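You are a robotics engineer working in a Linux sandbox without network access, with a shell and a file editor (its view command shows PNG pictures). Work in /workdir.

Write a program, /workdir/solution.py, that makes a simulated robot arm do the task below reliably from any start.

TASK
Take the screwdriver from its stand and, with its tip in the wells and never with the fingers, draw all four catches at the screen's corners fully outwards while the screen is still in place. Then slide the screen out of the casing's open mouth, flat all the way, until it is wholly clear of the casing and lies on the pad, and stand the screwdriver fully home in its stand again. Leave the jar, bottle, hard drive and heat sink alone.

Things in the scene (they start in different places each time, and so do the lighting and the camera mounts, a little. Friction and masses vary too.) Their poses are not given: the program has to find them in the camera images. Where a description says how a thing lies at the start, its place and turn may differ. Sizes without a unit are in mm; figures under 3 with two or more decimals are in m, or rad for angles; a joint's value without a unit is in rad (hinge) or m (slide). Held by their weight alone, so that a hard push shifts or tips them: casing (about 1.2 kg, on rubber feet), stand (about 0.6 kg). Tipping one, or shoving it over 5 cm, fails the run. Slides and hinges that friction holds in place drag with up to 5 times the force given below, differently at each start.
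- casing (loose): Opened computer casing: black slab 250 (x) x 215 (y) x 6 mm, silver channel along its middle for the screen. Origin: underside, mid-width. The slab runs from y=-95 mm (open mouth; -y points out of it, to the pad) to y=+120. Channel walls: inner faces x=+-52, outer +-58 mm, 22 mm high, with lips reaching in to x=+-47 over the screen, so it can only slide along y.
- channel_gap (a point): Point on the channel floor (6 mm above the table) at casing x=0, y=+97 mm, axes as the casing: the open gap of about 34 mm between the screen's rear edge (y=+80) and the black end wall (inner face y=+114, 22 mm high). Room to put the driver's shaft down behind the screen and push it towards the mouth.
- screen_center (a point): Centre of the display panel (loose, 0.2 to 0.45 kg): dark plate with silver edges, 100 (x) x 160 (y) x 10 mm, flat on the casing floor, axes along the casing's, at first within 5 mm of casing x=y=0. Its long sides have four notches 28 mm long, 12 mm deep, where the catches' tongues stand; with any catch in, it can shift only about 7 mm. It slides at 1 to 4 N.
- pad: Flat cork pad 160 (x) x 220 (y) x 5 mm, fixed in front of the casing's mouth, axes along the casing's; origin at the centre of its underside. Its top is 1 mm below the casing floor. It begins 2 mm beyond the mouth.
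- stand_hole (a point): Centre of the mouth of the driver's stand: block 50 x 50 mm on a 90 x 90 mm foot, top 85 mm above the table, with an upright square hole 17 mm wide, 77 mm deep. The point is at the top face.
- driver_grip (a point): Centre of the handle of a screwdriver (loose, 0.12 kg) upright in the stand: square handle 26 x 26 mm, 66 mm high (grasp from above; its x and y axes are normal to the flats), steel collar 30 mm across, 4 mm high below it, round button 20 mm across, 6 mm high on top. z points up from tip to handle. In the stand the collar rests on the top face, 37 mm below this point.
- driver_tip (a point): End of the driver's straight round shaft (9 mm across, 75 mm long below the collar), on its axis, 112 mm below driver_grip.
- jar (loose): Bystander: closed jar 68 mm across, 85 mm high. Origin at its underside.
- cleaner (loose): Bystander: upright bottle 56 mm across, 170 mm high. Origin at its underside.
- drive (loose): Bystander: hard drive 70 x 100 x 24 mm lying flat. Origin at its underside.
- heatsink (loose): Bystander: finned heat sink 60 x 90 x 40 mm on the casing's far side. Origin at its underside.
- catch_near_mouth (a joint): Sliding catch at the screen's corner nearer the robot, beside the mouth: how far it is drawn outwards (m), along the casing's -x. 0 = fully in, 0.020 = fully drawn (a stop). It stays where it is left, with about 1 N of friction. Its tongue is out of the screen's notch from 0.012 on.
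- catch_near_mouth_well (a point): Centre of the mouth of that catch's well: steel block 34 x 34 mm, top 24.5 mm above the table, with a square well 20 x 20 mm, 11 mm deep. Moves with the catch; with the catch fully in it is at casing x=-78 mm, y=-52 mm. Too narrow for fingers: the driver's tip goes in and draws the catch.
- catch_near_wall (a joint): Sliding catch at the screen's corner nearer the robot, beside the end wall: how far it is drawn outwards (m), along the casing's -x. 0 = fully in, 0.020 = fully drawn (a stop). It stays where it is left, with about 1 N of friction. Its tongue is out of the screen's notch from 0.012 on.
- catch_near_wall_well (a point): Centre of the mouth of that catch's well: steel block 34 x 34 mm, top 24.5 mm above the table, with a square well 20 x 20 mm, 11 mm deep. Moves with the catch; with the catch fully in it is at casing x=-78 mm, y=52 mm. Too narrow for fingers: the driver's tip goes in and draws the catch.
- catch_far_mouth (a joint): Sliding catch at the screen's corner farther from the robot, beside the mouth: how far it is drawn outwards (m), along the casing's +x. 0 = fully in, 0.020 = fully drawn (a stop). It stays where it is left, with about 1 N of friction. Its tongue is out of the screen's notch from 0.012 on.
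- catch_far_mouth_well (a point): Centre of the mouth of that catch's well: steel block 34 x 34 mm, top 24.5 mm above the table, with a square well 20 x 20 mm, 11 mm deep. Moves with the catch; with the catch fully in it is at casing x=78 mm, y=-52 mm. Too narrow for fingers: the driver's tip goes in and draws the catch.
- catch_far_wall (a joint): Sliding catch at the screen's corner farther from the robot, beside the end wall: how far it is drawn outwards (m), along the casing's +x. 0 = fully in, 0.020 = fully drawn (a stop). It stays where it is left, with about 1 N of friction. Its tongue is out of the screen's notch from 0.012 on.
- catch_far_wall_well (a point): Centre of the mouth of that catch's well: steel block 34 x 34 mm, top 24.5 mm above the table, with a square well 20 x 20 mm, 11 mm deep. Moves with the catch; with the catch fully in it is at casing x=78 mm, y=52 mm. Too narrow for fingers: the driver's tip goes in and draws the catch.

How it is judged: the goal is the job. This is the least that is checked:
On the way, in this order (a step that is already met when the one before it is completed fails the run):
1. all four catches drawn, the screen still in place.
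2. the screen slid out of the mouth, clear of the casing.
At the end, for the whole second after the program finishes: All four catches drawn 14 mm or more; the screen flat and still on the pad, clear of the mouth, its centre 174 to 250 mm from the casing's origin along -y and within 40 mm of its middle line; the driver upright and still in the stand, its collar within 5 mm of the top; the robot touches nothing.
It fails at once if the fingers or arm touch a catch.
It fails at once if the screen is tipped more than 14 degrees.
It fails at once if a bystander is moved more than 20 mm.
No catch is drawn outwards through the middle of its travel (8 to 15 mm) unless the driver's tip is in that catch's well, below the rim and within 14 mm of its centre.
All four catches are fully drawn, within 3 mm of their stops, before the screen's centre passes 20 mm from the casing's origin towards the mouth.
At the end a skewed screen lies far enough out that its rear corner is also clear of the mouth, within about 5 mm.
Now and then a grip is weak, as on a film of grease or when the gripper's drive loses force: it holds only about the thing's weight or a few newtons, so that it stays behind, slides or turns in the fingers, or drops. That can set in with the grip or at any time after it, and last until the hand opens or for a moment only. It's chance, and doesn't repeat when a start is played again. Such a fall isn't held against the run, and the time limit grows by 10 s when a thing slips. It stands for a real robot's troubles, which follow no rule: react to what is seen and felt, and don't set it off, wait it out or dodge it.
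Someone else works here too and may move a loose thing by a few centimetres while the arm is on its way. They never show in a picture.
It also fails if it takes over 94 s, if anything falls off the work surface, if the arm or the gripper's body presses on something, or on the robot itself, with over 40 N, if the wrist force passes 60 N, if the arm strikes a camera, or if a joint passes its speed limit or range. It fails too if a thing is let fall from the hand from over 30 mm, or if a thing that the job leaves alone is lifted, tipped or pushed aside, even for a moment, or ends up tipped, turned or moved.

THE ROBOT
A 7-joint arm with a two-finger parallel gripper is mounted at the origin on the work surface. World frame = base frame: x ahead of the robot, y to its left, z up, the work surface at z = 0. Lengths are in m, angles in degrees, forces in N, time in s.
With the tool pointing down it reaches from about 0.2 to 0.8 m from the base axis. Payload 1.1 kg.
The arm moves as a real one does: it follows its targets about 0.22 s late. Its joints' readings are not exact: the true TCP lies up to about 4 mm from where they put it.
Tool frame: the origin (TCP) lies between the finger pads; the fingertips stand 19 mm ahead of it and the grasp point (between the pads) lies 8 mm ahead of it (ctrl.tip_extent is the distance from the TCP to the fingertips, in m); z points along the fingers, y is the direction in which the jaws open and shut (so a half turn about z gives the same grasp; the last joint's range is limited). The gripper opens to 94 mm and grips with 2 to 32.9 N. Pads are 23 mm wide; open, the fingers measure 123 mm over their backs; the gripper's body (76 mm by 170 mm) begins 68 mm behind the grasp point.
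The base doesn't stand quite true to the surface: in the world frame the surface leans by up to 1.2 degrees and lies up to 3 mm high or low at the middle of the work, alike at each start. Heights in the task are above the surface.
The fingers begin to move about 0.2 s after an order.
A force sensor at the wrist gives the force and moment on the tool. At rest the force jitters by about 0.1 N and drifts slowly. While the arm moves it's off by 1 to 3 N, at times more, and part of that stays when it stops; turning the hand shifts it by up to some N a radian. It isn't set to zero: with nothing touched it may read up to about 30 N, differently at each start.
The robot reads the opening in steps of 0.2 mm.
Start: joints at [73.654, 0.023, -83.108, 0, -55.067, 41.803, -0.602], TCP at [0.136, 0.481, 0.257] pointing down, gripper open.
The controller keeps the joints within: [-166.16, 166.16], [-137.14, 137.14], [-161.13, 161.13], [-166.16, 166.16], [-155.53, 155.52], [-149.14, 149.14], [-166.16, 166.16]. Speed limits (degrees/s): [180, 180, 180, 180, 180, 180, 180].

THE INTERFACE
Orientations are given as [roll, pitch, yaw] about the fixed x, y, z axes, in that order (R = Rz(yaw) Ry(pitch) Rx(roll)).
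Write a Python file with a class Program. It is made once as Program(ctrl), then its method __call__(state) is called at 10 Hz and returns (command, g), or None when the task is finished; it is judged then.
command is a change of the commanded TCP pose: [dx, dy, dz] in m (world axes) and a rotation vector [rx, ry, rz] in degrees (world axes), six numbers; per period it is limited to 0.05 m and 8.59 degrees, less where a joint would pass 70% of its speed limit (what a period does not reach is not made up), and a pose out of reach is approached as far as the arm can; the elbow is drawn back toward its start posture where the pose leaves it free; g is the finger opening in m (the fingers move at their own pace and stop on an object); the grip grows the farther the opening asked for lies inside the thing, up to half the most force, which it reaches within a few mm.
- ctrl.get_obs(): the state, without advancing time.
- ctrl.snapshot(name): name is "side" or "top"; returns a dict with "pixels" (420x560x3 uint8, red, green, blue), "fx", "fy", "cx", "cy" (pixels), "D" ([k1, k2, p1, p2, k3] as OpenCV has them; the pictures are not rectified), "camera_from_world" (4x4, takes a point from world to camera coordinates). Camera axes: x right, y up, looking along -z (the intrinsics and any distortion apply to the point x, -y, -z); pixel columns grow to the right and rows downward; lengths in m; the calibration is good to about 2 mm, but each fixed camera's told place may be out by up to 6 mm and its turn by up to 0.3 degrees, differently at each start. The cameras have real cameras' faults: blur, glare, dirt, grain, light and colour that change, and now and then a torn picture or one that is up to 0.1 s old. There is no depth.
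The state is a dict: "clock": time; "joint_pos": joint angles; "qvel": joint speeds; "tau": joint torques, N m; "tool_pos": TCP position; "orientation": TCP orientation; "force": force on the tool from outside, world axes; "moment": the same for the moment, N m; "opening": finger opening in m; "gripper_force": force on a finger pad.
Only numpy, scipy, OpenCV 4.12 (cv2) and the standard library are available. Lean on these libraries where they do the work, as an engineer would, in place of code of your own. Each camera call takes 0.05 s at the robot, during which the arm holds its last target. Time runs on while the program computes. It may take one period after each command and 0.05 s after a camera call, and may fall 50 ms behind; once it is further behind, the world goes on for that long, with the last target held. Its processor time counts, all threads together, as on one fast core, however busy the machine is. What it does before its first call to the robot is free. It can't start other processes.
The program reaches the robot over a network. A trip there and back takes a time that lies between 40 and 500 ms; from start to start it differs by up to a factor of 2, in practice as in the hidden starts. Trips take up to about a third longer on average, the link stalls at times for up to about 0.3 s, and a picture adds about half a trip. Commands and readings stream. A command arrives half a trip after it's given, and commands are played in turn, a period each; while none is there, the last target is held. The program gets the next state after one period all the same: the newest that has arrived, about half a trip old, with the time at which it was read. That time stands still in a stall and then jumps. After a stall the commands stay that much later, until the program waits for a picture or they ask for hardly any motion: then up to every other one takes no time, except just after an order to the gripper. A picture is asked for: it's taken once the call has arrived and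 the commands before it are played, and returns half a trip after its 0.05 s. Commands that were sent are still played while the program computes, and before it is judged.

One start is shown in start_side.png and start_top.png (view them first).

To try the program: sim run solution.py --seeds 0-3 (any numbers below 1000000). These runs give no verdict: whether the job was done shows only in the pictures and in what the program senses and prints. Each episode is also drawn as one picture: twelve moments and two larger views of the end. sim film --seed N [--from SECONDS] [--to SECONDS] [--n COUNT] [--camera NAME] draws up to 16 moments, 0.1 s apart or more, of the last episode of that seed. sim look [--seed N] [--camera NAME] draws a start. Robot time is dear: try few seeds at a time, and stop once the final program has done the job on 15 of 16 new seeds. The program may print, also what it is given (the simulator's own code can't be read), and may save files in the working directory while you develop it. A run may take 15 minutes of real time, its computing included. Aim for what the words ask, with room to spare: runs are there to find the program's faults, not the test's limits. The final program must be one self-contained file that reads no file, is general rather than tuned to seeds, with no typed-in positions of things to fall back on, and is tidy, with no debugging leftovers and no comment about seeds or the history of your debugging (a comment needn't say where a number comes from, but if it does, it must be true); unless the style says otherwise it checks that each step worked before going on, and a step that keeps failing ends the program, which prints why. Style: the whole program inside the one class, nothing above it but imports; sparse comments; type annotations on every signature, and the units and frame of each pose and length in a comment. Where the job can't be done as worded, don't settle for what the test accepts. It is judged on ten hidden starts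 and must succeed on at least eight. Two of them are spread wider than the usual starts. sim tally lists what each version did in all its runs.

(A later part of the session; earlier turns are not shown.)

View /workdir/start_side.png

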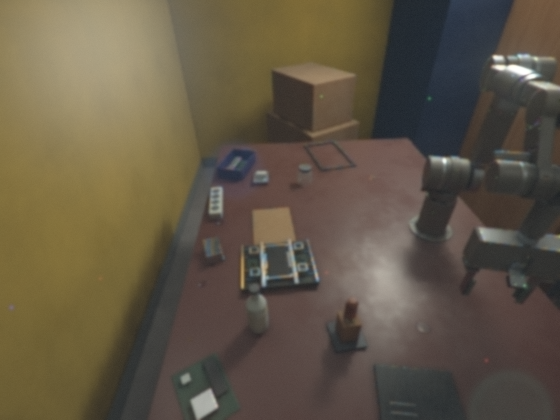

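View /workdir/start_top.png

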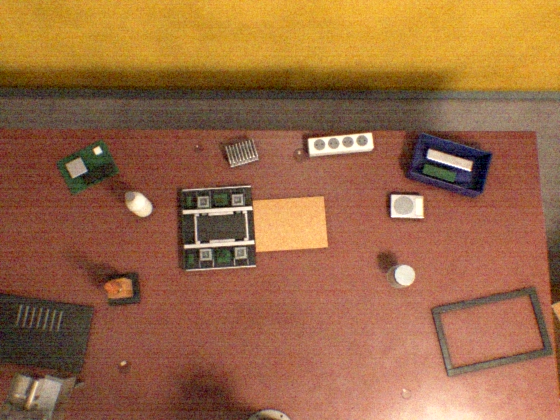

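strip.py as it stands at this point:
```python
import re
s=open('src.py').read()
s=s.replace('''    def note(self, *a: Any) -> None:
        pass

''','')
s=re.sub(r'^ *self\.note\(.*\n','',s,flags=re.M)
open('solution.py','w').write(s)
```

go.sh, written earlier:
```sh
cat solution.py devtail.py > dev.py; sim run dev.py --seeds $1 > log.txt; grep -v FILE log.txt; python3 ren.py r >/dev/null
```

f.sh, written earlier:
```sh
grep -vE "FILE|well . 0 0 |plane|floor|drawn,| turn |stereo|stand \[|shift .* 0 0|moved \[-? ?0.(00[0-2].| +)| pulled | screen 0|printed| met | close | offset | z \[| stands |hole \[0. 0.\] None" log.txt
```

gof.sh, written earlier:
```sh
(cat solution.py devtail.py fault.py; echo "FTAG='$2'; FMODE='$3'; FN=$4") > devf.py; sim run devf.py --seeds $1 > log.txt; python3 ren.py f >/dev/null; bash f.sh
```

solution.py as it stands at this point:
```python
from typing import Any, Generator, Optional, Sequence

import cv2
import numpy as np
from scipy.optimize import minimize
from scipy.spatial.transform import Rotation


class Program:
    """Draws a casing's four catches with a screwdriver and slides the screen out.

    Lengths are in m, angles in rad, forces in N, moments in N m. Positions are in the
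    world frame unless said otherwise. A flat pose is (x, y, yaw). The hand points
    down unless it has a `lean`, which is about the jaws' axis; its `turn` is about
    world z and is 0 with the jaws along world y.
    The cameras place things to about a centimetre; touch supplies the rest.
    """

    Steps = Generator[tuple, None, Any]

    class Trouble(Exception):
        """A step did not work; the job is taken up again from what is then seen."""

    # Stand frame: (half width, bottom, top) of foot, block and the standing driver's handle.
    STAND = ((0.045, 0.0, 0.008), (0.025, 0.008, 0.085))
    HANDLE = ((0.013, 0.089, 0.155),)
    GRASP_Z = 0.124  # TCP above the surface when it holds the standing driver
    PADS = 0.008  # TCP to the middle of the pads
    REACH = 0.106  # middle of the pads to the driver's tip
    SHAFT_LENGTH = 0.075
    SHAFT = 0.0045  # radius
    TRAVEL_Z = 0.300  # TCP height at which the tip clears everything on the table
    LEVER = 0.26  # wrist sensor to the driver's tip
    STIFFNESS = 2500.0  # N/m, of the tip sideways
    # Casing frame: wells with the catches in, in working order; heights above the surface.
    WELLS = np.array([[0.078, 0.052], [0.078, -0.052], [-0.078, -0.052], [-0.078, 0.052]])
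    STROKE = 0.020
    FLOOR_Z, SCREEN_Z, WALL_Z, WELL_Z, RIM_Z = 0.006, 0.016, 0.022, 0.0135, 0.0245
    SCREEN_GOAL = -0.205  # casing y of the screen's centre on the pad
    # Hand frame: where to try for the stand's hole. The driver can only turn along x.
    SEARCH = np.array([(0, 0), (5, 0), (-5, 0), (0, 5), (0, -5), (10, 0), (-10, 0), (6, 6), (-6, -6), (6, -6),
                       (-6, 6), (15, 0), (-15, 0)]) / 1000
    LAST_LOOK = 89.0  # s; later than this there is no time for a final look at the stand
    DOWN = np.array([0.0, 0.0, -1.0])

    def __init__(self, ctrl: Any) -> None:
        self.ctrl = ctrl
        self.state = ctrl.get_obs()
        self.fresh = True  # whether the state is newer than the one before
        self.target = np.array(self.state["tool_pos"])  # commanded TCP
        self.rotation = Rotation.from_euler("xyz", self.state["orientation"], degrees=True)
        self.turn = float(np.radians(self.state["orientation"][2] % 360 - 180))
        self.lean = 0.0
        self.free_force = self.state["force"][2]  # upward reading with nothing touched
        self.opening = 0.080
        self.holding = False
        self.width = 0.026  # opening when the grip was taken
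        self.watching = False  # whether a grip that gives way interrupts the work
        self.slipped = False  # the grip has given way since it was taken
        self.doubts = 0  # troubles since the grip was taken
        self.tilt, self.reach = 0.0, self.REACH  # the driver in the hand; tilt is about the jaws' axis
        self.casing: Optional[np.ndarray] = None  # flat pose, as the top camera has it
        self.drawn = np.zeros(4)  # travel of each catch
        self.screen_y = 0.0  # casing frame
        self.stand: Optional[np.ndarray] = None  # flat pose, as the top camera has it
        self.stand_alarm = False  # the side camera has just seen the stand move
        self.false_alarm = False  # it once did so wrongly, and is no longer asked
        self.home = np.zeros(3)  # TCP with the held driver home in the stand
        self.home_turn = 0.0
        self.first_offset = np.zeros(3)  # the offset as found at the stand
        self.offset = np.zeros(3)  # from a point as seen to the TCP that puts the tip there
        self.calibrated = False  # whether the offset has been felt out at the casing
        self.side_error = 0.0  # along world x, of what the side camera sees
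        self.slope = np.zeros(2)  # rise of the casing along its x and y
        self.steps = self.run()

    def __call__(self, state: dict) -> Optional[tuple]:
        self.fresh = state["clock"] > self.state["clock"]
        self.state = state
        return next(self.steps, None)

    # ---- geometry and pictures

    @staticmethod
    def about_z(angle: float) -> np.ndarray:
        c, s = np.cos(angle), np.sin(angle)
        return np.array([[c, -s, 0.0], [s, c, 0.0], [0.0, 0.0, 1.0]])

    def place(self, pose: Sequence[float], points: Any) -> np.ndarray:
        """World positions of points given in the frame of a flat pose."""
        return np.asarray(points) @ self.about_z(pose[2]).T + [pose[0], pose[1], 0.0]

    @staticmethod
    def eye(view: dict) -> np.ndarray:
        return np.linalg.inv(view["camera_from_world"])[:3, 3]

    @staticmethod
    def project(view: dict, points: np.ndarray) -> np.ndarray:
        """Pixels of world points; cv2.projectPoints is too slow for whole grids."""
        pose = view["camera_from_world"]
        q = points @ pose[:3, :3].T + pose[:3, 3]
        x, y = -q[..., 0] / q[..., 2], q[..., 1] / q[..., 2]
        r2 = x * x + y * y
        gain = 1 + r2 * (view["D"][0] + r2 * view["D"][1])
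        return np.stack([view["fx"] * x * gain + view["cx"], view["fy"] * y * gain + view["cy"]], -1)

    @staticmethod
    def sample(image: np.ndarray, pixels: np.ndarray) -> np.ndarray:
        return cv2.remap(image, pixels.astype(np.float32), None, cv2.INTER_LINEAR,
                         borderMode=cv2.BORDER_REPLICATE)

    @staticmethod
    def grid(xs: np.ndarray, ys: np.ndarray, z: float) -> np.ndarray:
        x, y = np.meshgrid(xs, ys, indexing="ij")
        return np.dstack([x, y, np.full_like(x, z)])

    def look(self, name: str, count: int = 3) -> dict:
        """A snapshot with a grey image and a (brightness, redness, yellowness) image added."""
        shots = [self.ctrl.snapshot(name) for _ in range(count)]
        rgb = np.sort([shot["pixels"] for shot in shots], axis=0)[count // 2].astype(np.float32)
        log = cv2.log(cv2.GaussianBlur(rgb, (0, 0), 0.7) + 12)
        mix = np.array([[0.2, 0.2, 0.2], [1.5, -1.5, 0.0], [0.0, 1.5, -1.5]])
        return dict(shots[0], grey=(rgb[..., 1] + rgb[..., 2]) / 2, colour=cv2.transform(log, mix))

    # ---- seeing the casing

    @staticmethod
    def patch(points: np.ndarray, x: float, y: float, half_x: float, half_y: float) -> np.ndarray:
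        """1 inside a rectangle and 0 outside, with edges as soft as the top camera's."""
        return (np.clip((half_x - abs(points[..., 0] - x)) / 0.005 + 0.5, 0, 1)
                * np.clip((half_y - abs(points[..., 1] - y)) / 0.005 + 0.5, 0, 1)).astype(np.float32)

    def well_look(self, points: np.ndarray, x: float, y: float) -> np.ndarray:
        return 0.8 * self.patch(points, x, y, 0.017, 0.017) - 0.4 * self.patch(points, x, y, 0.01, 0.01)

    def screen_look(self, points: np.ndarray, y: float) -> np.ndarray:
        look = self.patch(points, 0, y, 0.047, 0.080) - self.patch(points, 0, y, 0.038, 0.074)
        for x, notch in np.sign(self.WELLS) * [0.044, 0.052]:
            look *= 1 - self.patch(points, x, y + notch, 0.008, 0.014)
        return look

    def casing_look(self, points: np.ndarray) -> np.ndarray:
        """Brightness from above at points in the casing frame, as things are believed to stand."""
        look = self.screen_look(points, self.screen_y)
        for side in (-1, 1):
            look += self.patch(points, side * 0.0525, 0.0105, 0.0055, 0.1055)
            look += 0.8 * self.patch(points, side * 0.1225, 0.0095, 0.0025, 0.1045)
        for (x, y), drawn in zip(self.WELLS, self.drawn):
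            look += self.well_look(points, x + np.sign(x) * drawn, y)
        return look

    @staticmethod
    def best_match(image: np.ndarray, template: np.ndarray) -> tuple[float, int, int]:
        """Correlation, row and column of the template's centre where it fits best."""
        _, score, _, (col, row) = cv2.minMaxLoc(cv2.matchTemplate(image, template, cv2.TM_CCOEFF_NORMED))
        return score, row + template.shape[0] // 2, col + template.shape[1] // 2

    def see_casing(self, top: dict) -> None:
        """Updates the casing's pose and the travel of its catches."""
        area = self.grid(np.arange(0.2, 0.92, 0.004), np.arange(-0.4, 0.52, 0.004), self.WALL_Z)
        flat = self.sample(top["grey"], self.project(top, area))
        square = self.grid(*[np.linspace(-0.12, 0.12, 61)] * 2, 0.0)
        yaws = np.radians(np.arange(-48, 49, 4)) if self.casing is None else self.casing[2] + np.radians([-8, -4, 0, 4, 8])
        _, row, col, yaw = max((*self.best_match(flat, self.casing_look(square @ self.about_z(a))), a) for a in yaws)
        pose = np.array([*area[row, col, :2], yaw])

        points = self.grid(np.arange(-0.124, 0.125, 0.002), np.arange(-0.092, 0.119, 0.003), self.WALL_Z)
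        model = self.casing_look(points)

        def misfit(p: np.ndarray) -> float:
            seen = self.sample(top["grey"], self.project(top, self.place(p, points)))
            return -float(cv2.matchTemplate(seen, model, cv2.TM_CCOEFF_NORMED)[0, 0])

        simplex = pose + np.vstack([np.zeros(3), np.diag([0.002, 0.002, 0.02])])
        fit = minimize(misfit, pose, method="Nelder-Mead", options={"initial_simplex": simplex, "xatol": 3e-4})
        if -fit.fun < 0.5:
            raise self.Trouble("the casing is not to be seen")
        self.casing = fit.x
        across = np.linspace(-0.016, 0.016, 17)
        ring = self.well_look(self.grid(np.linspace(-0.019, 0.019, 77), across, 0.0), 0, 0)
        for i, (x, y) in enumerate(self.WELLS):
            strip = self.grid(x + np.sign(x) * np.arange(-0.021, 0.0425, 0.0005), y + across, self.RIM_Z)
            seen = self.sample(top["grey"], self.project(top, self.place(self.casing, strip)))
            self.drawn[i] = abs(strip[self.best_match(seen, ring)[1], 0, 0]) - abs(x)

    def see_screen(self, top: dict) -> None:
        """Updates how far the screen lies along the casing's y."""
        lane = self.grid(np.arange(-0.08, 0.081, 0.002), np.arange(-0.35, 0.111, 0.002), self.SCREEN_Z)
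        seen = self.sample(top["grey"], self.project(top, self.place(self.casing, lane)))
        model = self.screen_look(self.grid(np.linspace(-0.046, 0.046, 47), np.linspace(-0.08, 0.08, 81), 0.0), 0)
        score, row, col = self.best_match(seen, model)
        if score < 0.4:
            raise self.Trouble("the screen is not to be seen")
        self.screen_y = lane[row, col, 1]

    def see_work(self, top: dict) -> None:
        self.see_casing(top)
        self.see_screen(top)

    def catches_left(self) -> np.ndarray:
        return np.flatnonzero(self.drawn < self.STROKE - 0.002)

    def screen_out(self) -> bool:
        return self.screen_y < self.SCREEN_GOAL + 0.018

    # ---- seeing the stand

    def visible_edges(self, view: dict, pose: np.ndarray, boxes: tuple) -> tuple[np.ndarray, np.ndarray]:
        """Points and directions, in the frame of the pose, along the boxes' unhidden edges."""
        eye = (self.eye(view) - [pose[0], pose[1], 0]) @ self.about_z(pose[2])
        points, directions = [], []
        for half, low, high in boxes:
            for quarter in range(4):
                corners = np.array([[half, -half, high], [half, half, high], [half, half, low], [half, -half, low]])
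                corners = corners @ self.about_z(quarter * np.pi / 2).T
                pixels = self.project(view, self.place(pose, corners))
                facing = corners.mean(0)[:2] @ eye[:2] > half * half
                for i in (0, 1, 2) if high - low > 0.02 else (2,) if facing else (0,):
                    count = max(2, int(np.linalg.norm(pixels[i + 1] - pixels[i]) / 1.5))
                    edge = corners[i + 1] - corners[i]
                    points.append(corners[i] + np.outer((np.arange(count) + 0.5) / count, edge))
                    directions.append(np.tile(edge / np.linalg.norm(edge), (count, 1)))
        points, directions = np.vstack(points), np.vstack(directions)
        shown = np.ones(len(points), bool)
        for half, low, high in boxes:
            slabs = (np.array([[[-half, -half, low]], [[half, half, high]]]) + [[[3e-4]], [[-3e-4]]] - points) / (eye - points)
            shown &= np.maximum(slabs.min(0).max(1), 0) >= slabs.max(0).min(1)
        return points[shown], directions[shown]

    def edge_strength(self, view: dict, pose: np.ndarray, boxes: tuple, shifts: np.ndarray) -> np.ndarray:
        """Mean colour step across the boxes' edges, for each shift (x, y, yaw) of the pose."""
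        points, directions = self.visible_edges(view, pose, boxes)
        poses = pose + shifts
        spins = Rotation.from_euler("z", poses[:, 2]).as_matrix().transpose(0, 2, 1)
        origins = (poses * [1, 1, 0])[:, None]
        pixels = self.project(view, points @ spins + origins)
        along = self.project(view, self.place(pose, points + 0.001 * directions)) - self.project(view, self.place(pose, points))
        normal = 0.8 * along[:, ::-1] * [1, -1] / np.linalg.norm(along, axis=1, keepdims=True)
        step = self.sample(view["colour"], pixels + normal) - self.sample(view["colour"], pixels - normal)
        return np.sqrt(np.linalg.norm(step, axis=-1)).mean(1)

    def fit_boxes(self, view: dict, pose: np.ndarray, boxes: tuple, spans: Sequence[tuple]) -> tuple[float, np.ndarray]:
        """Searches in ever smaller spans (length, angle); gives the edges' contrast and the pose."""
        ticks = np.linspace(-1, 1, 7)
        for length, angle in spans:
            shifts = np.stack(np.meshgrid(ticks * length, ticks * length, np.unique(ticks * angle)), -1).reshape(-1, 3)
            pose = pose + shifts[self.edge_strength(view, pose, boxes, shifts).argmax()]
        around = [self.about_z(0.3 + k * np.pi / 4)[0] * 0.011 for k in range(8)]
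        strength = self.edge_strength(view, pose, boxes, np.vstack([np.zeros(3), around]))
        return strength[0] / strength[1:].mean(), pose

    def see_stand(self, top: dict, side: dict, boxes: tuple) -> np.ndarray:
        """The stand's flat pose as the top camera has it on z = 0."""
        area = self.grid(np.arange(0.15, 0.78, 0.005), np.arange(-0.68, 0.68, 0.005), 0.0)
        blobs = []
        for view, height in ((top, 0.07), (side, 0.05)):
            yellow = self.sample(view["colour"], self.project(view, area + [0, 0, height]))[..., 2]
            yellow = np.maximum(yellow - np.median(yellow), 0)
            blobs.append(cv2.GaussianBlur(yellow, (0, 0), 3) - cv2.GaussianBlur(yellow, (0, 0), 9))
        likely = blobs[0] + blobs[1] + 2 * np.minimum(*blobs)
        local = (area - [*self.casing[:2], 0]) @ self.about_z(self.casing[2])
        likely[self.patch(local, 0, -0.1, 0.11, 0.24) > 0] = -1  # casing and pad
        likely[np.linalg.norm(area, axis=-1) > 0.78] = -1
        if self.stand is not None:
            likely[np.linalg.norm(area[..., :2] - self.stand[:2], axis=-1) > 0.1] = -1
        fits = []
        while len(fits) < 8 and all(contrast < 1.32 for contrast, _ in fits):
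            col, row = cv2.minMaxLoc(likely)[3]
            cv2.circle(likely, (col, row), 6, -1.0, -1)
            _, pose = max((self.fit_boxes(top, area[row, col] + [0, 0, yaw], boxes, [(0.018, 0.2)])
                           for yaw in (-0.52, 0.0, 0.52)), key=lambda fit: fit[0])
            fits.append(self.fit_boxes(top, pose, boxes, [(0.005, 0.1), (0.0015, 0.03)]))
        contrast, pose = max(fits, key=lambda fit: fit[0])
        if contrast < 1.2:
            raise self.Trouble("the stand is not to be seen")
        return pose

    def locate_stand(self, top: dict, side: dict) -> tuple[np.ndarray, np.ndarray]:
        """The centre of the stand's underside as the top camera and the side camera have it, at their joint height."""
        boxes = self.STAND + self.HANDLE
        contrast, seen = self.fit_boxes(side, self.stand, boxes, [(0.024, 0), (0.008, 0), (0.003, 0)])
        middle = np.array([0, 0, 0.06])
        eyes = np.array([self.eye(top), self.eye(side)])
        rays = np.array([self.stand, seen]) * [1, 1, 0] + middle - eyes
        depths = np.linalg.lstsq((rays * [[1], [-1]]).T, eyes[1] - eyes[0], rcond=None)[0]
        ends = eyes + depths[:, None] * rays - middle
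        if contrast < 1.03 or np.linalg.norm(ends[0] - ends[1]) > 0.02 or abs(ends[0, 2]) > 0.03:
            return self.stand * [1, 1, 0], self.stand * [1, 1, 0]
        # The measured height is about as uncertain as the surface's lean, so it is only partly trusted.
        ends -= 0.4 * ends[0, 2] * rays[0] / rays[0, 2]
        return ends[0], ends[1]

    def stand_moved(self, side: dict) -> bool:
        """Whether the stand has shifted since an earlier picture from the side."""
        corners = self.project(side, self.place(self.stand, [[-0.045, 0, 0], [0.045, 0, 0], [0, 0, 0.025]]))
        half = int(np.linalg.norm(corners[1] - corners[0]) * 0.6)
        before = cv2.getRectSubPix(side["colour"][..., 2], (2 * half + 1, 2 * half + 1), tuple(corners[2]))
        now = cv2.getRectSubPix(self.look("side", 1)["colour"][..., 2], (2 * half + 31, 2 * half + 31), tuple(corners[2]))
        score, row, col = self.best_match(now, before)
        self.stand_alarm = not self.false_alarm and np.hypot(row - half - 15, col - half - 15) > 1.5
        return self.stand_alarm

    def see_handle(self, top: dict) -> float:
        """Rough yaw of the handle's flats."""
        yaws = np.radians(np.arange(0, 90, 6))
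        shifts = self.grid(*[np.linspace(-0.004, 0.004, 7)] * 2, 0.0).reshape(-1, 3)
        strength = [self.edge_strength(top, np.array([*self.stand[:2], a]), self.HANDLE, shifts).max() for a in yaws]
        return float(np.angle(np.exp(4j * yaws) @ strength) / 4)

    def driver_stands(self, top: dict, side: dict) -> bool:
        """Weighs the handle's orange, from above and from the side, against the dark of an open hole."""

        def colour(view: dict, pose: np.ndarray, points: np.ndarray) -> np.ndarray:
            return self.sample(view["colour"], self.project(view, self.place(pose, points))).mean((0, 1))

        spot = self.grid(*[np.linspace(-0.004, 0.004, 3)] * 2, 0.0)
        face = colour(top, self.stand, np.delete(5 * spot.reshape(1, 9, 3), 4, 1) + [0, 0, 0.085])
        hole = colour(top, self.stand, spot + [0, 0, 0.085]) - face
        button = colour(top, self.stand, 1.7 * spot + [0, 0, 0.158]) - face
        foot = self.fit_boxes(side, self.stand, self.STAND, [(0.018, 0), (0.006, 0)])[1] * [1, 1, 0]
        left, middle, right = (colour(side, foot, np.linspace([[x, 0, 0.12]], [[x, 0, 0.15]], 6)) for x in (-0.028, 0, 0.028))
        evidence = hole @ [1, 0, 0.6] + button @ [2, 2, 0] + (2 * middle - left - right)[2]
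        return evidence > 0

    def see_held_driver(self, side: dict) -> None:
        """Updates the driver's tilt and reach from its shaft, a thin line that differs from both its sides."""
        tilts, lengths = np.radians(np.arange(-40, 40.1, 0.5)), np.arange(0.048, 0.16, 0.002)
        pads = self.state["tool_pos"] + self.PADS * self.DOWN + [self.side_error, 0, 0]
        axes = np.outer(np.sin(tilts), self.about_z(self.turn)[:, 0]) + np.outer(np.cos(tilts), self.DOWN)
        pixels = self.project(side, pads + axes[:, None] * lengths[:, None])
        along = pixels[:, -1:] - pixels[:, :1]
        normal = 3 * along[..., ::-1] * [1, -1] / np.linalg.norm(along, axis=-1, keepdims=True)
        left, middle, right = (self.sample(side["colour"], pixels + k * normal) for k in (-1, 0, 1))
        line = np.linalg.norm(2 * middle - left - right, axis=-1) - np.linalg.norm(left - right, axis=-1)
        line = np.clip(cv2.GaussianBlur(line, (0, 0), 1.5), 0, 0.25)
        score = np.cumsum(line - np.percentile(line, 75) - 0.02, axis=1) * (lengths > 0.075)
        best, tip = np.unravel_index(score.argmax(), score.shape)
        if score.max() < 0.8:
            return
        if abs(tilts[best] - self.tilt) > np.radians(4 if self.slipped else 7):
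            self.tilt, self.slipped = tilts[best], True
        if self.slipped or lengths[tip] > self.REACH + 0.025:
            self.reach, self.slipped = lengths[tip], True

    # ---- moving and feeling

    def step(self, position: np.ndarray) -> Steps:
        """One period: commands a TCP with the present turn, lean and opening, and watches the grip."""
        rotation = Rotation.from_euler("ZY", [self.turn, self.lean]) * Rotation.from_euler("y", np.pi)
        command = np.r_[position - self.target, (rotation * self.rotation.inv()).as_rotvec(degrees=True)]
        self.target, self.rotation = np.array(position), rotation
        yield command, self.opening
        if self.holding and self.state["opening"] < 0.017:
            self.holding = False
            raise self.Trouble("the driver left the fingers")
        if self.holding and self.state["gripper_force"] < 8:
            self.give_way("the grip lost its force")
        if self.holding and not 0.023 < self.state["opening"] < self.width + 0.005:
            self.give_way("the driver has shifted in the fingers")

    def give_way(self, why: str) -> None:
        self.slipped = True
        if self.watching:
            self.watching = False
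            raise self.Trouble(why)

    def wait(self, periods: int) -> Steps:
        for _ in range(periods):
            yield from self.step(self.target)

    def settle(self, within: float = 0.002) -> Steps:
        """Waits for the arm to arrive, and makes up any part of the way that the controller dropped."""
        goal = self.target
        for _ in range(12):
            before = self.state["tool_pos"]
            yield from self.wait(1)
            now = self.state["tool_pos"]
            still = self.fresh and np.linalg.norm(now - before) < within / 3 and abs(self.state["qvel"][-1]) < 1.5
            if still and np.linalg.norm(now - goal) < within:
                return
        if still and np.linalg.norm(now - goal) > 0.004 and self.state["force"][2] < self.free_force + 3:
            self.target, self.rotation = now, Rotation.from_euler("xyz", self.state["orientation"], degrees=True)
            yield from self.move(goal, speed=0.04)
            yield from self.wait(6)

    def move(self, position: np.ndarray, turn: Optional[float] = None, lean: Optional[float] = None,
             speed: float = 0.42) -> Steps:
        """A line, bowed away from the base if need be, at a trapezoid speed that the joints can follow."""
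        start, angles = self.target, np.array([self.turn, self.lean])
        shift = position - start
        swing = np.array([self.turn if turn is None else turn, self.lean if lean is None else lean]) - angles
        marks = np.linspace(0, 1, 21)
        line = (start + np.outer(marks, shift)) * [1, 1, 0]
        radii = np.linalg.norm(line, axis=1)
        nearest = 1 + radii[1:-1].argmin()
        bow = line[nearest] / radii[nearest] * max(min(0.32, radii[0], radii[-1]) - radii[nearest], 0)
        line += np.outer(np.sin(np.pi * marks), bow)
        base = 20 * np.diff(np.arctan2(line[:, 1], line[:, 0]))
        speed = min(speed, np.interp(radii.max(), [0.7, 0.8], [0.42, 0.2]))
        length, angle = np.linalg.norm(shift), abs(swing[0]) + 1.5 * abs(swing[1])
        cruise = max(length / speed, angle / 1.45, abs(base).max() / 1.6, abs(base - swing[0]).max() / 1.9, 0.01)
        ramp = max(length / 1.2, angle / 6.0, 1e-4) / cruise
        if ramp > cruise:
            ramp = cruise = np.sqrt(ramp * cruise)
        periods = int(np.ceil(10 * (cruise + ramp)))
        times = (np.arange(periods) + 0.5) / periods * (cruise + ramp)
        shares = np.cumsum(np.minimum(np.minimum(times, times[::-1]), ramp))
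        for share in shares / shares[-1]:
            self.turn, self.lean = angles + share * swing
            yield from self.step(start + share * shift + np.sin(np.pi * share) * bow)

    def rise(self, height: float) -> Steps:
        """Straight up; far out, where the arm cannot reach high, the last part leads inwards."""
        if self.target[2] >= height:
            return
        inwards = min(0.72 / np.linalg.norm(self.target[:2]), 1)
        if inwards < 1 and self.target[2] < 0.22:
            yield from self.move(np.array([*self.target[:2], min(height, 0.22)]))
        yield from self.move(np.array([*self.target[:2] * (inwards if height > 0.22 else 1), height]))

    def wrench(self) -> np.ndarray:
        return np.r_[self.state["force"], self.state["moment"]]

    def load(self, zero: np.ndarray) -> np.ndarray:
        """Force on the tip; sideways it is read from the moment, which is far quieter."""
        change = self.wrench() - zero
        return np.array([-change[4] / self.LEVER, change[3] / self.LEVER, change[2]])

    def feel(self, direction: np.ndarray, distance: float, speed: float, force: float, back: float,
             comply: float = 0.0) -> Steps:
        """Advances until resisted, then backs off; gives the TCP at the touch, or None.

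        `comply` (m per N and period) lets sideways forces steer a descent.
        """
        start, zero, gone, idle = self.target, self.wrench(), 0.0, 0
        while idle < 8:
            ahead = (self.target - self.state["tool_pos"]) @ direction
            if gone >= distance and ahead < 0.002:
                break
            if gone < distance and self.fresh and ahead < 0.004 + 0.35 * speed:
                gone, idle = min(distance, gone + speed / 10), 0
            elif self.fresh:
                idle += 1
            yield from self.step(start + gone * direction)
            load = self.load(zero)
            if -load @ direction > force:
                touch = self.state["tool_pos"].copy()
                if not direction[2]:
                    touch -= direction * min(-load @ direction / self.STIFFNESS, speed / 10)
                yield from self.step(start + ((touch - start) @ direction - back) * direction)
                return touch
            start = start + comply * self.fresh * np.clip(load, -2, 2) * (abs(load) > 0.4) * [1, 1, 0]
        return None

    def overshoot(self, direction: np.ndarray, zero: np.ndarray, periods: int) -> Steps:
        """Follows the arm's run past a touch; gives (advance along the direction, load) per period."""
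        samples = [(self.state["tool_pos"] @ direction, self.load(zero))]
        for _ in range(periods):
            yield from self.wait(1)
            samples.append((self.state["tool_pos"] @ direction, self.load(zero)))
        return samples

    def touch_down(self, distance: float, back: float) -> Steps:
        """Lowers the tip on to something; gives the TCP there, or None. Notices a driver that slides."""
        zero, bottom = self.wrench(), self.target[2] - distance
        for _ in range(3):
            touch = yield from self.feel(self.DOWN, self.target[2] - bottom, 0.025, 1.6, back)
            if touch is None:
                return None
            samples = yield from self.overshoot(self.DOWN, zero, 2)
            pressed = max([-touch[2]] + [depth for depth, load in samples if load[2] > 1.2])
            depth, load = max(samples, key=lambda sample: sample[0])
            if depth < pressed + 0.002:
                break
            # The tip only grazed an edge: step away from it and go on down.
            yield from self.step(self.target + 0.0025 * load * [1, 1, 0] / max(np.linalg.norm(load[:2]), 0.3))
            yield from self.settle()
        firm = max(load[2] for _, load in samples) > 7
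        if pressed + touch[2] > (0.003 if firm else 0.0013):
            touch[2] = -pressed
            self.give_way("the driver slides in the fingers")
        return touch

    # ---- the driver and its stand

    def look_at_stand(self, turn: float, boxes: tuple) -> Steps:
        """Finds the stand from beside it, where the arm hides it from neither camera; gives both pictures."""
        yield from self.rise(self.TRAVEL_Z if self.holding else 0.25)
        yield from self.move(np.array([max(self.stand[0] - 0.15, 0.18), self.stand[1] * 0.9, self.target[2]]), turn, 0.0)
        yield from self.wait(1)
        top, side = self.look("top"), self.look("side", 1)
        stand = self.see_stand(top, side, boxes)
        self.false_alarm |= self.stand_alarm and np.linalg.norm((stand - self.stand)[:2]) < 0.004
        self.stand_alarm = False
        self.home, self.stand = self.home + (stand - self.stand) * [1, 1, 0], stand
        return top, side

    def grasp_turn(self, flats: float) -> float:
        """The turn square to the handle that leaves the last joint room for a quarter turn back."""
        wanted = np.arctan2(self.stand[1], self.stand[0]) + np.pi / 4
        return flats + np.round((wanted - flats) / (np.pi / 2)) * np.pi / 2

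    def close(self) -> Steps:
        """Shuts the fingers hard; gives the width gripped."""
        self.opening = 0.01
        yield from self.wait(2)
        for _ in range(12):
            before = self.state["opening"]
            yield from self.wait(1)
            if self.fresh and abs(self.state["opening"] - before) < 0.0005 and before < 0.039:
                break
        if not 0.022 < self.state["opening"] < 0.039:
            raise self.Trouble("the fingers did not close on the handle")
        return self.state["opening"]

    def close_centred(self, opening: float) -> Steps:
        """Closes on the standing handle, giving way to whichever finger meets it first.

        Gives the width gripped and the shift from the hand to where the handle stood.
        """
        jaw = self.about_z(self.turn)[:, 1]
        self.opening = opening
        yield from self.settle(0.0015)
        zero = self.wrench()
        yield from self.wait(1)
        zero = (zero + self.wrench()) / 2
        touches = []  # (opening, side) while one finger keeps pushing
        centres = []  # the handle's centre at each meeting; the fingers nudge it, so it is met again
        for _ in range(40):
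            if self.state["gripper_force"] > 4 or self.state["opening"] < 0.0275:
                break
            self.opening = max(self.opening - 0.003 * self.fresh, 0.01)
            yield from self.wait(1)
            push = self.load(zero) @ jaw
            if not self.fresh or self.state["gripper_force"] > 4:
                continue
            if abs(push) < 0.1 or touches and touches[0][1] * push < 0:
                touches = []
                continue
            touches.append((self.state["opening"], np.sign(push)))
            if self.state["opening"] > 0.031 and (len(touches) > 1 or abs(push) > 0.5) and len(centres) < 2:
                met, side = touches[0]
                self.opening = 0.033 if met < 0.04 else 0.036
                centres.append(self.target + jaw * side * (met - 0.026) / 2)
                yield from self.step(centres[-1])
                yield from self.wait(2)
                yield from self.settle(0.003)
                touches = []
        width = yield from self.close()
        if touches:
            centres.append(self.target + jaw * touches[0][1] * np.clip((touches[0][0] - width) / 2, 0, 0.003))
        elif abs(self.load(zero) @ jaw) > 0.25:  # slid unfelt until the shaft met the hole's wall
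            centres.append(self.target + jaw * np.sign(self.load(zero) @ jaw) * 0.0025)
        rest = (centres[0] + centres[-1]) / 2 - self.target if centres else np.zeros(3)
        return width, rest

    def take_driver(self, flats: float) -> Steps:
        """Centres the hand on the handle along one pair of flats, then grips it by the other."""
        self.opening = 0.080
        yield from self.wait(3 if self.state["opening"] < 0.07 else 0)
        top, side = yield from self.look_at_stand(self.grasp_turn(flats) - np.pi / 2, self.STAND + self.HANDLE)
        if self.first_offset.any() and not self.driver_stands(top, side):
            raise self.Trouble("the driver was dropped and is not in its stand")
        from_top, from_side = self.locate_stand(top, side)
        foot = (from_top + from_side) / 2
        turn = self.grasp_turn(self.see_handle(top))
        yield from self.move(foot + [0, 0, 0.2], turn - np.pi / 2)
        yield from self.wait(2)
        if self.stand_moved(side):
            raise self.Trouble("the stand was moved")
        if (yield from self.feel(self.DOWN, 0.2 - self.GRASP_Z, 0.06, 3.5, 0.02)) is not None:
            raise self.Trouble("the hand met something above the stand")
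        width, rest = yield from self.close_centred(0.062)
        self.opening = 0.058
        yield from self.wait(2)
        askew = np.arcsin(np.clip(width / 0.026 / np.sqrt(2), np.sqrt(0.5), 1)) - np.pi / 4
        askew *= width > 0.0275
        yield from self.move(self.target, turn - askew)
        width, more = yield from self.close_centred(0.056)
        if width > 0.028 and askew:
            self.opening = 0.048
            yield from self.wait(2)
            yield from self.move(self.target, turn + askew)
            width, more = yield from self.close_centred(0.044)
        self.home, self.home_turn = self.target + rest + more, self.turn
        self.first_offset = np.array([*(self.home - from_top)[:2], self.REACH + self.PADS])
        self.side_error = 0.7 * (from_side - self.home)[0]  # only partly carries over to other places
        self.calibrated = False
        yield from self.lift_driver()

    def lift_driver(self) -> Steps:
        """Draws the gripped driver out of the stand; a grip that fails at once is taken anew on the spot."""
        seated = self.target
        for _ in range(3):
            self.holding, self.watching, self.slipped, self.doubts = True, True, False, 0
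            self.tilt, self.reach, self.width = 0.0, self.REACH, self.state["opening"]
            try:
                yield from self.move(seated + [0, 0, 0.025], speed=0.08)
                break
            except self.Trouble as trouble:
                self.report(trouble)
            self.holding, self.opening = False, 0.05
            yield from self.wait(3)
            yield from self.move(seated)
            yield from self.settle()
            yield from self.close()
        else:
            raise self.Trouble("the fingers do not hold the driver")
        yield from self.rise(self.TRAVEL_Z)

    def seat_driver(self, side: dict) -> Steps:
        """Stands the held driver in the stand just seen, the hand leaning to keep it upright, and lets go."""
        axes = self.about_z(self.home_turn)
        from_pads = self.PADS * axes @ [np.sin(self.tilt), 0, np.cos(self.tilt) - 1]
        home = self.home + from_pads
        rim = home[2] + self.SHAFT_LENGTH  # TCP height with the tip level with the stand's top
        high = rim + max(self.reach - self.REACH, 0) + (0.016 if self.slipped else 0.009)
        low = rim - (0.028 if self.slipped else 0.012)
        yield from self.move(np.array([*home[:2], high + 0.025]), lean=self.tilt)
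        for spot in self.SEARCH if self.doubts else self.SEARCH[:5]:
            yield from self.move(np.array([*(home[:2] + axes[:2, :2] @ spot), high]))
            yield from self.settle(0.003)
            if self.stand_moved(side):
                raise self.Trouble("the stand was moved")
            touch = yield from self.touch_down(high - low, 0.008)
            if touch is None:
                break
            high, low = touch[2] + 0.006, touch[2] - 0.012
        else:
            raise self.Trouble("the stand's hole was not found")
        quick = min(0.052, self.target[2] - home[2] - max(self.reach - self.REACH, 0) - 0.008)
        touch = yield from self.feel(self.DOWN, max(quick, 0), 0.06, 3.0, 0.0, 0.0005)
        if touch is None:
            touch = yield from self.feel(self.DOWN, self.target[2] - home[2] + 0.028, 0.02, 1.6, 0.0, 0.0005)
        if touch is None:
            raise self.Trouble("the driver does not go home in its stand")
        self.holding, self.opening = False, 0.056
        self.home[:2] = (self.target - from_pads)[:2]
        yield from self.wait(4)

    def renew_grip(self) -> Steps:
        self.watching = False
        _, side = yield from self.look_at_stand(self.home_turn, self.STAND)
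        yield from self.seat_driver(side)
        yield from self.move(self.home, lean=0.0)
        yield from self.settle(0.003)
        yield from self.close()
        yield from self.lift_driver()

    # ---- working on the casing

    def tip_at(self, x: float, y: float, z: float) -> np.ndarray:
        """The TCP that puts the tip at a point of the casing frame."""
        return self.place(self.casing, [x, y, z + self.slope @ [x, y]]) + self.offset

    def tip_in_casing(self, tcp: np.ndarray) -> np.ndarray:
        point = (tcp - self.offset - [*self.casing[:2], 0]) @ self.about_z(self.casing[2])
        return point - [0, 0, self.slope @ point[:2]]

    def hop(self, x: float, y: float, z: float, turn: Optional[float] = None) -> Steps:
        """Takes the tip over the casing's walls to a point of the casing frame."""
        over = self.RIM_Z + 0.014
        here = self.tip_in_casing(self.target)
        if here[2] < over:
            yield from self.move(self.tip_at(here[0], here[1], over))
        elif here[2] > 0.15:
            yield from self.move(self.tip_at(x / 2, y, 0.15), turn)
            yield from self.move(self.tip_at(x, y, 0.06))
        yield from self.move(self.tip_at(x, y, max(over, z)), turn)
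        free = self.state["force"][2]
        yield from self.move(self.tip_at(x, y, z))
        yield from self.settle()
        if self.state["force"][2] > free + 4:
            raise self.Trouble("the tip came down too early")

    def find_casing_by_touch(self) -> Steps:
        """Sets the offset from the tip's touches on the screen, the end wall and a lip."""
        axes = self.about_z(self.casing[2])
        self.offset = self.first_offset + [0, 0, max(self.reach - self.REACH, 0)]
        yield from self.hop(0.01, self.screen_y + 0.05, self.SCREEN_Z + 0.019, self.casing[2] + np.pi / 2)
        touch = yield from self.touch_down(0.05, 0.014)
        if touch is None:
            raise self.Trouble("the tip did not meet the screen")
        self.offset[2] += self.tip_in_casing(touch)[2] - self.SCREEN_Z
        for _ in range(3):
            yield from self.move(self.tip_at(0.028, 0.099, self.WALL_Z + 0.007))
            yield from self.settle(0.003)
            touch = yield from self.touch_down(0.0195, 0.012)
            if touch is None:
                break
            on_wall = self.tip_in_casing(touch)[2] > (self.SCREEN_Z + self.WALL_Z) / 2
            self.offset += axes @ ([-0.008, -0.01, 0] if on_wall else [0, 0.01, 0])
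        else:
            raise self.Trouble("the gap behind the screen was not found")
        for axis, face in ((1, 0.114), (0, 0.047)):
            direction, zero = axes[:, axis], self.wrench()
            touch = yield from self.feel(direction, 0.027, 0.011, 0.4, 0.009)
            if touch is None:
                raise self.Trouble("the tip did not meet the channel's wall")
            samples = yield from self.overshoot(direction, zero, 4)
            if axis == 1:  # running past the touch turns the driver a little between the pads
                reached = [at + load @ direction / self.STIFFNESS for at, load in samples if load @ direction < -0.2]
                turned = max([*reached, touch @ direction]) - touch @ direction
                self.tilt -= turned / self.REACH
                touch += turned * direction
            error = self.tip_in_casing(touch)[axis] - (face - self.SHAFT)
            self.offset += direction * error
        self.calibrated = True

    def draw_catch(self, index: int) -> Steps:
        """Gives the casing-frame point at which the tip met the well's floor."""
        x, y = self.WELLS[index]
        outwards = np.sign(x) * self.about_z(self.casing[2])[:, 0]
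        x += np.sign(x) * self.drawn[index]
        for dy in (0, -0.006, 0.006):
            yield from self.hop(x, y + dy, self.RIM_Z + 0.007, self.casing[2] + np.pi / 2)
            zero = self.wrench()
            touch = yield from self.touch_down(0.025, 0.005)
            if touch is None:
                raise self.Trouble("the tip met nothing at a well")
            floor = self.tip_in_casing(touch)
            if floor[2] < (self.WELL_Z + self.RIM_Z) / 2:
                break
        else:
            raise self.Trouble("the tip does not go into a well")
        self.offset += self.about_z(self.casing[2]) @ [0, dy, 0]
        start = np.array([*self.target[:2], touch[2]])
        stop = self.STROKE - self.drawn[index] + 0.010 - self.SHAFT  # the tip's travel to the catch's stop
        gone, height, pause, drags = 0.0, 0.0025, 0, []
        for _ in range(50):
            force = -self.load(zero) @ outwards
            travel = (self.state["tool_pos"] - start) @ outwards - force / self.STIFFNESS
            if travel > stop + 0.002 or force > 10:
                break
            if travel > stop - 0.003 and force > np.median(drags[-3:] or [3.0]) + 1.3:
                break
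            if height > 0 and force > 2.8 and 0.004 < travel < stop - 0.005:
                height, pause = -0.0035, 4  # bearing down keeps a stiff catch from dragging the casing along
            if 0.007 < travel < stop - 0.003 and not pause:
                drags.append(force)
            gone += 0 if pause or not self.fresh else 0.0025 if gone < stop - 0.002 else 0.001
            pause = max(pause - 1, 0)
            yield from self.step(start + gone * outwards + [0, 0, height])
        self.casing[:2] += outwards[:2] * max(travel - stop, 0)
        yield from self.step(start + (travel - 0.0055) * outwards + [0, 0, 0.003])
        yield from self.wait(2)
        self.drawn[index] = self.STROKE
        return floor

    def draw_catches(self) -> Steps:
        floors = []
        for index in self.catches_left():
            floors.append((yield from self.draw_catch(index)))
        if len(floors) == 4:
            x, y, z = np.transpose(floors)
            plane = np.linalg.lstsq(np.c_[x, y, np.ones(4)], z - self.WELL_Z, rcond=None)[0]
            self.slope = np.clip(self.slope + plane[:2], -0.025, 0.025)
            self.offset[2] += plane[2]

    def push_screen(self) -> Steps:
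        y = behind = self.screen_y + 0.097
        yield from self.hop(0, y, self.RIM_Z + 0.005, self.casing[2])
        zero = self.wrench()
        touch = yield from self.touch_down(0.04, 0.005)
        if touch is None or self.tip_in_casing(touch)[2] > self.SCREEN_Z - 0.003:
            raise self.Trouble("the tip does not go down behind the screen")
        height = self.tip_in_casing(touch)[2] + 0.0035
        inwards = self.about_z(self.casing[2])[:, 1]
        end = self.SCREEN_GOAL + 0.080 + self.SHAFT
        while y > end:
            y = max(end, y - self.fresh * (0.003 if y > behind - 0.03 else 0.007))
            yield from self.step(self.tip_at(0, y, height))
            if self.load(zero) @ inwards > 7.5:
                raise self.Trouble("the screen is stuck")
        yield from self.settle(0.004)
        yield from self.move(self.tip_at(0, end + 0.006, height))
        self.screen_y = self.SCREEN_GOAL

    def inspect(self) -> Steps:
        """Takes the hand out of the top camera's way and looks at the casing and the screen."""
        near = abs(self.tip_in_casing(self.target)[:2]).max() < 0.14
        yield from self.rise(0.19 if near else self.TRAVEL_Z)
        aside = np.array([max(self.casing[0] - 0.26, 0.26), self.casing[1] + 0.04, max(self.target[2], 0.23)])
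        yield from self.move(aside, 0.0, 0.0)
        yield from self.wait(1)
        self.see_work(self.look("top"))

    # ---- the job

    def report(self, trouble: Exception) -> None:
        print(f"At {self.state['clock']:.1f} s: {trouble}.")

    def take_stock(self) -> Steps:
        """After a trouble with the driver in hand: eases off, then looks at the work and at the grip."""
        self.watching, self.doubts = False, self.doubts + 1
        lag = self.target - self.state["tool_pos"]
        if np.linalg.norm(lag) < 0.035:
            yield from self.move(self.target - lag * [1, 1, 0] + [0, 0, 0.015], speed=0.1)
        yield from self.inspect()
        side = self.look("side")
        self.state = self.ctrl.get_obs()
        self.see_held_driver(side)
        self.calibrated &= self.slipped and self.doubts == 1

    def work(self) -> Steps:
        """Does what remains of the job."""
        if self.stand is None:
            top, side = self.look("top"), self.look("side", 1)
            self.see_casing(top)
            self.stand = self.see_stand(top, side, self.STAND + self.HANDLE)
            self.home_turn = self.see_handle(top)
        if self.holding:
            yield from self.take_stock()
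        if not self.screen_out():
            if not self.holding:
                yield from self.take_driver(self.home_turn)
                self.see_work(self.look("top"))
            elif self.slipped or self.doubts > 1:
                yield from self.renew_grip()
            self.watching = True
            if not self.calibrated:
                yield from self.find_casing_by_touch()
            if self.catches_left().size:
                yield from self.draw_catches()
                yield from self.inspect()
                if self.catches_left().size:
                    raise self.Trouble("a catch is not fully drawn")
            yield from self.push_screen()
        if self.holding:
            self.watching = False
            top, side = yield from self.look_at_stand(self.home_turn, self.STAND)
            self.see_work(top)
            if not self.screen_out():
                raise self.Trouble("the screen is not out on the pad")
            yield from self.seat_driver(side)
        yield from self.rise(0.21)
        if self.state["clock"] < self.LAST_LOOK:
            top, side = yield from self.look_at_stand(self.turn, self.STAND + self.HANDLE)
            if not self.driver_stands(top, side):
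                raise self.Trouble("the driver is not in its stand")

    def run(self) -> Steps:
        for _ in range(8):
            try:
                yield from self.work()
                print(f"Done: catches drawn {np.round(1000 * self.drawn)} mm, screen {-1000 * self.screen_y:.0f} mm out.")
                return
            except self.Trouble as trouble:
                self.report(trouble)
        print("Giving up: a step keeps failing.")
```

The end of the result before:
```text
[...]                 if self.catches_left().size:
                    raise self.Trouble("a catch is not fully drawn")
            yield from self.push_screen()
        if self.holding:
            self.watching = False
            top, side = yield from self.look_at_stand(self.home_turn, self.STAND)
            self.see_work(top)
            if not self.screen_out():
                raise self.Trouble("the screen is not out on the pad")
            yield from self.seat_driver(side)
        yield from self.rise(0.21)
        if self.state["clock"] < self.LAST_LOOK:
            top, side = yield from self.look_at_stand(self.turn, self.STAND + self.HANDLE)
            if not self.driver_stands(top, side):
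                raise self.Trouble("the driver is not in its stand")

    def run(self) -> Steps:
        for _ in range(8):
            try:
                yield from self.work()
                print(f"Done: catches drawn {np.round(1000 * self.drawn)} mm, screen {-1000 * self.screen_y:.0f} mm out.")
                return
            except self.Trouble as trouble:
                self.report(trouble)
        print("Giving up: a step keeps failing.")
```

```bash
cd /workdir; python3 - <<'E'
s=open('src.py').read()
def between(a,b,new):
    global s
    i=s.index(a); j=s.index(b,i) if b else len(s); s=s[:i]+new+s[j:]
def rep(a,b):
    global s
    assert a in s,a; s=s.replace(a,b)
between("    def draw_catches","    def push_screen",'''    def draw_catches(self) -> Steps:
        """Draws the catches that are left, fitting the casing's height and slope to the wells' floors."""
        floors = np.zeros((0, 3))  # casing frame, heights from the present fit
        for index in self.catches_left():
            floors = np.vstack([floors, (yield from self.draw_catch(index)) - [0, 0, self.WELL_Z]])
            spread = floors - floors.mean(0)
            slope = np.linalg.solve(spread[:, :2].T @ spread[:, :2] + 2e-4 * np.eye(2), spread[:, :2].T @ spread[:, 2])
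            slope = np.clip(self.slope + slope, -0.025, 0.025) - self.slope
            floors[:, 2] -= floors[:, :2] @ slope
            self.slope += slope
            self.offset[2] += floors[:, 2].mean()
            floors[:, 2] -= floors[:, 2].mean()
            self.note("plane", self.slope, self.offset[2], floors[:, 2])

''')
rep("from typing import","from operator import itemgetter\nfrom typing import")
s=s.replace("key=lambda fit: fit[0]","key=itemgetter(0)").replace("key=lambda sample: sample[0]","key=itemgetter(0)")
rep("FLOOR_Z, SCREEN_Z, WALL_Z, WELL_Z, RIM_Z = 0.006, 0.016","SCREEN_Z, WALL_Z, WELL_Z, RIM_Z = 0.016")
rep("    STROKE = 0.020\n","    STROKE = 0.020  # of a catch, along the casing's x\n")
rep("    SHAFT_LENGTH = 0.075\n    SHAFT = 0.0045  # radius\n","    SHAFT_LENGTH, SHAFT_RADIUS = 0.075, 0.0045\n")
s=s.replace("self.SHAFT)","self.SHAFT_RADIUS)").replace("self.SHAFT ","self.SHAFT_RADIUS ").replace("self.SHAFT\n","self.SHAFT_RADIUS\n")
rep("  # the tip's travel to the catch's stop","  # tip travel to the stop")
rep('''np.sort([shot["pixels"] for shot in shots], axis=0)[count // 2].astype''','''np.median([shot["pixels"] for shot in shots], axis=0).astype''')
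rep('''        yaws = np.radians(np.arange(-48, 49, 4)) if self.casing is None else self.casing[2] + np.radians([-8, -4, 0, 4, 8])
''','''        yaws = np.radians(np.arange(-48, 49, 4))
        if self.casing is not None:
            yaws = yaws[abs(yaws - self.casing[2]) < 0.18]
''')
rep('''            slabs = (np.array([[[-half, -half, low]], [[half, half, high]]]) + [[[3e-4]], [[-3e-4]]] - points) / (eye - points)
''','''            bounds = np.array([[-half, -half, low], [half, half, high]]) + [[3e-4], [-3e-4]]
            slabs = (bounds[:, None] - points) / (eye - points)
''')
rep('''        along = self.project(view, self.place(pose, points + 0.001 * directions)) - self.project(view, self.place(pose, points))
''','''        ahead, here = self.project(view, self.place(pose, [points + 0.001 * directions, points]))
        along = ahead - here
''')
rep('''        before = cv2.getRectSubPix(side["colour"][..., 2], (2 * half + 1, 2 * half + 1), tuple(corners[2]))
        now = cv2.getRectSubPix(self.look("side", 1)["colour"][..., 2], (2 * half + 31, 2 * half + 31), tuple(corners[2]))
        score, row, col = self.best_match(now, before)
        self.note("stand shift", score,''','''        before = cv2.getRectSubPix(side["colour"][..., 2], (2 * half + 1,) * 2, tuple(corners[2]))
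        now = cv2.getRectSubPix(self.look("side", 1)["colour"][..., 2], (2 * half + 31,) * 2, tuple(corners[2]))
        _, row, col = self.best_match(now, before)
        self.note("stand shift", 1,''')
rep('''        left, middle, right = (colour(side, foot, np.linspace([[x, 0, 0.12]], [[x, 0, 0.15]], 6)) for x in (-0.028, 0, 0.028))
''','''        post = np.linspace([[0, 0, 0.12]], [[0, 0, 0.15]], 6)
        left, middle, right = (colour(side, foot, post + [x, 0, 0]) for x in (-0.028, 0, 0.028))
''')
rep('''        yield from self.move(np.array([max(self.stand[0] - 0.15, 0.18), self.stand[1] * 0.9, self.target[2]]), turn, 0.0)
''','''        beside = np.array([max(self.stand[0] - 0.15, 0.18), self.stand[1] * 0.9, self.target[2]])
        yield from self.move(beside, turn, 0.0)
''')
rep('''                print(f"Done: catches drawn {np.round(1000 * self.drawn)} mm, screen {-1000 * self.screen_y:.0f} mm out.")''',
'''                print(f"Done: catches drawn {1000 * self.drawn.round(4)} mm,",
                      f"screen {-1000 * self.screen_y:.0f} mm out.")''')
rep('''        self.opening = 0.080
        self.holding''','''        self.opening = 0.080  # commanded
        self.holding''')
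rep('''        self.home_turn = 0.0
''','''        self.home_turn = 0.0  # turn that is square to the standing handle
''')
rep('''        """Gives the casing-frame point at which the tip met the well's floor."""''','''        """Draws one catch to its stop; gives the casing-frame point where the tip met the well's floor."""''')
rep('''    def push_screen(self) -> Steps:
''','''    def push_screen(self) -> Steps:
        """Pushes the screen's rear edge along the casing's middle line; y and heights are in the casing frame."""
''')
rep('''    def tip_in_casing(self, tcp: np.ndarray) -> np.ndarray:
''','''    def tip_in_casing(self, tcp: np.ndarray) -> np.ndarray:
        """Where the tip is in the casing frame for a given TCP."""
''')
rep('''    def renew_grip(self) -> Steps:
''','''    def renew_grip(self) -> Steps:
        """Lets the stand set the driver straight, and grips it again."""
''')
rep('''    def well_look(self, points: np.ndarray, x: float, y: float) -> np.ndarray:
''','''    def well_look(self, points: np.ndarray, x: float, y: float) -> np.ndarray:
        """Brightness from above of a well at (x, y); casing frame."""
''')
rep('''    def screen_look(self, points: np.ndarray, y: float) -> np.ndarray:
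''','''    def screen_look(self, points: np.ndarray, y: float) -> np.ndarray:
        """Brightness from above of the screen centred at (0, y); casing frame."""
''')
rep("        self.drawn = np.zeros(4)  # travel of each catch","        self.drawn = np.zeros(4)  # outward travel of each catch")
open('src.py','w').write(s)
E
python3 strip.py; awk 'length>120{print FNR": "length}' solution.py; grep -n "note\|lambda\|SHAFT\b" solution.py
python3 - <<'E'
import cv2,numpy as np,time
exec(open('solution.py').read())
import pickle; v=pickle.load(open('d/a0.pkl','rb'))['top'][0]; P=np.random.rand(40000,3)*.3
t=time.process_time(); cv2.projectPoints(P,np.zeros(3),np.ones(3),np.eye(3),v['D']); a=time.process_time()-t; t=time.process_time(); Program.project(v,P); print('projectPoints',a,'own',time.process_time()-t)
E
sed -i 's/cat solution.py devtail/cat src.py devtail/' go.sh gof.sh; bash go.sh 32 | grep -E "plane|well|Done|seed|Trace|Error"
```

```text
projectPoints 0.015686993999999954 own 0.0014678990000001058
seed 32: ran (69.76 s, 0.07 s of it while the program computed)
    30.6 well 0 0 0 [0.0834 0.0527 0.0136]
    32.5 plane [0. 0.] 0.1283 [0.]
    35.6 well 1 0 0 [ 0.081  -0.0518  0.0132]
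    37.6 plane [0.0001 0.0025] 0.1282 [ 0. -0.]
    41.0 well 2 0 0 [-0.0821 -0.0512  0.0118]
    42.7 plane [0.0102 0.0025] 0.1273 [ 0.  0. -0.]
    45.7 well 3 0 0 [-0.081   0.0526  0.016 ]
    48.1 plane [0.0028 0.0141] 0.128 [-0.0006  0.0006 -0.0006  0.0006]
    Done: catches drawn [20.  20.5 20.  20. ] mm, screen 208 mm out.
seed 32 drawn, picture: /workdir/pics/film_67_32.png
```

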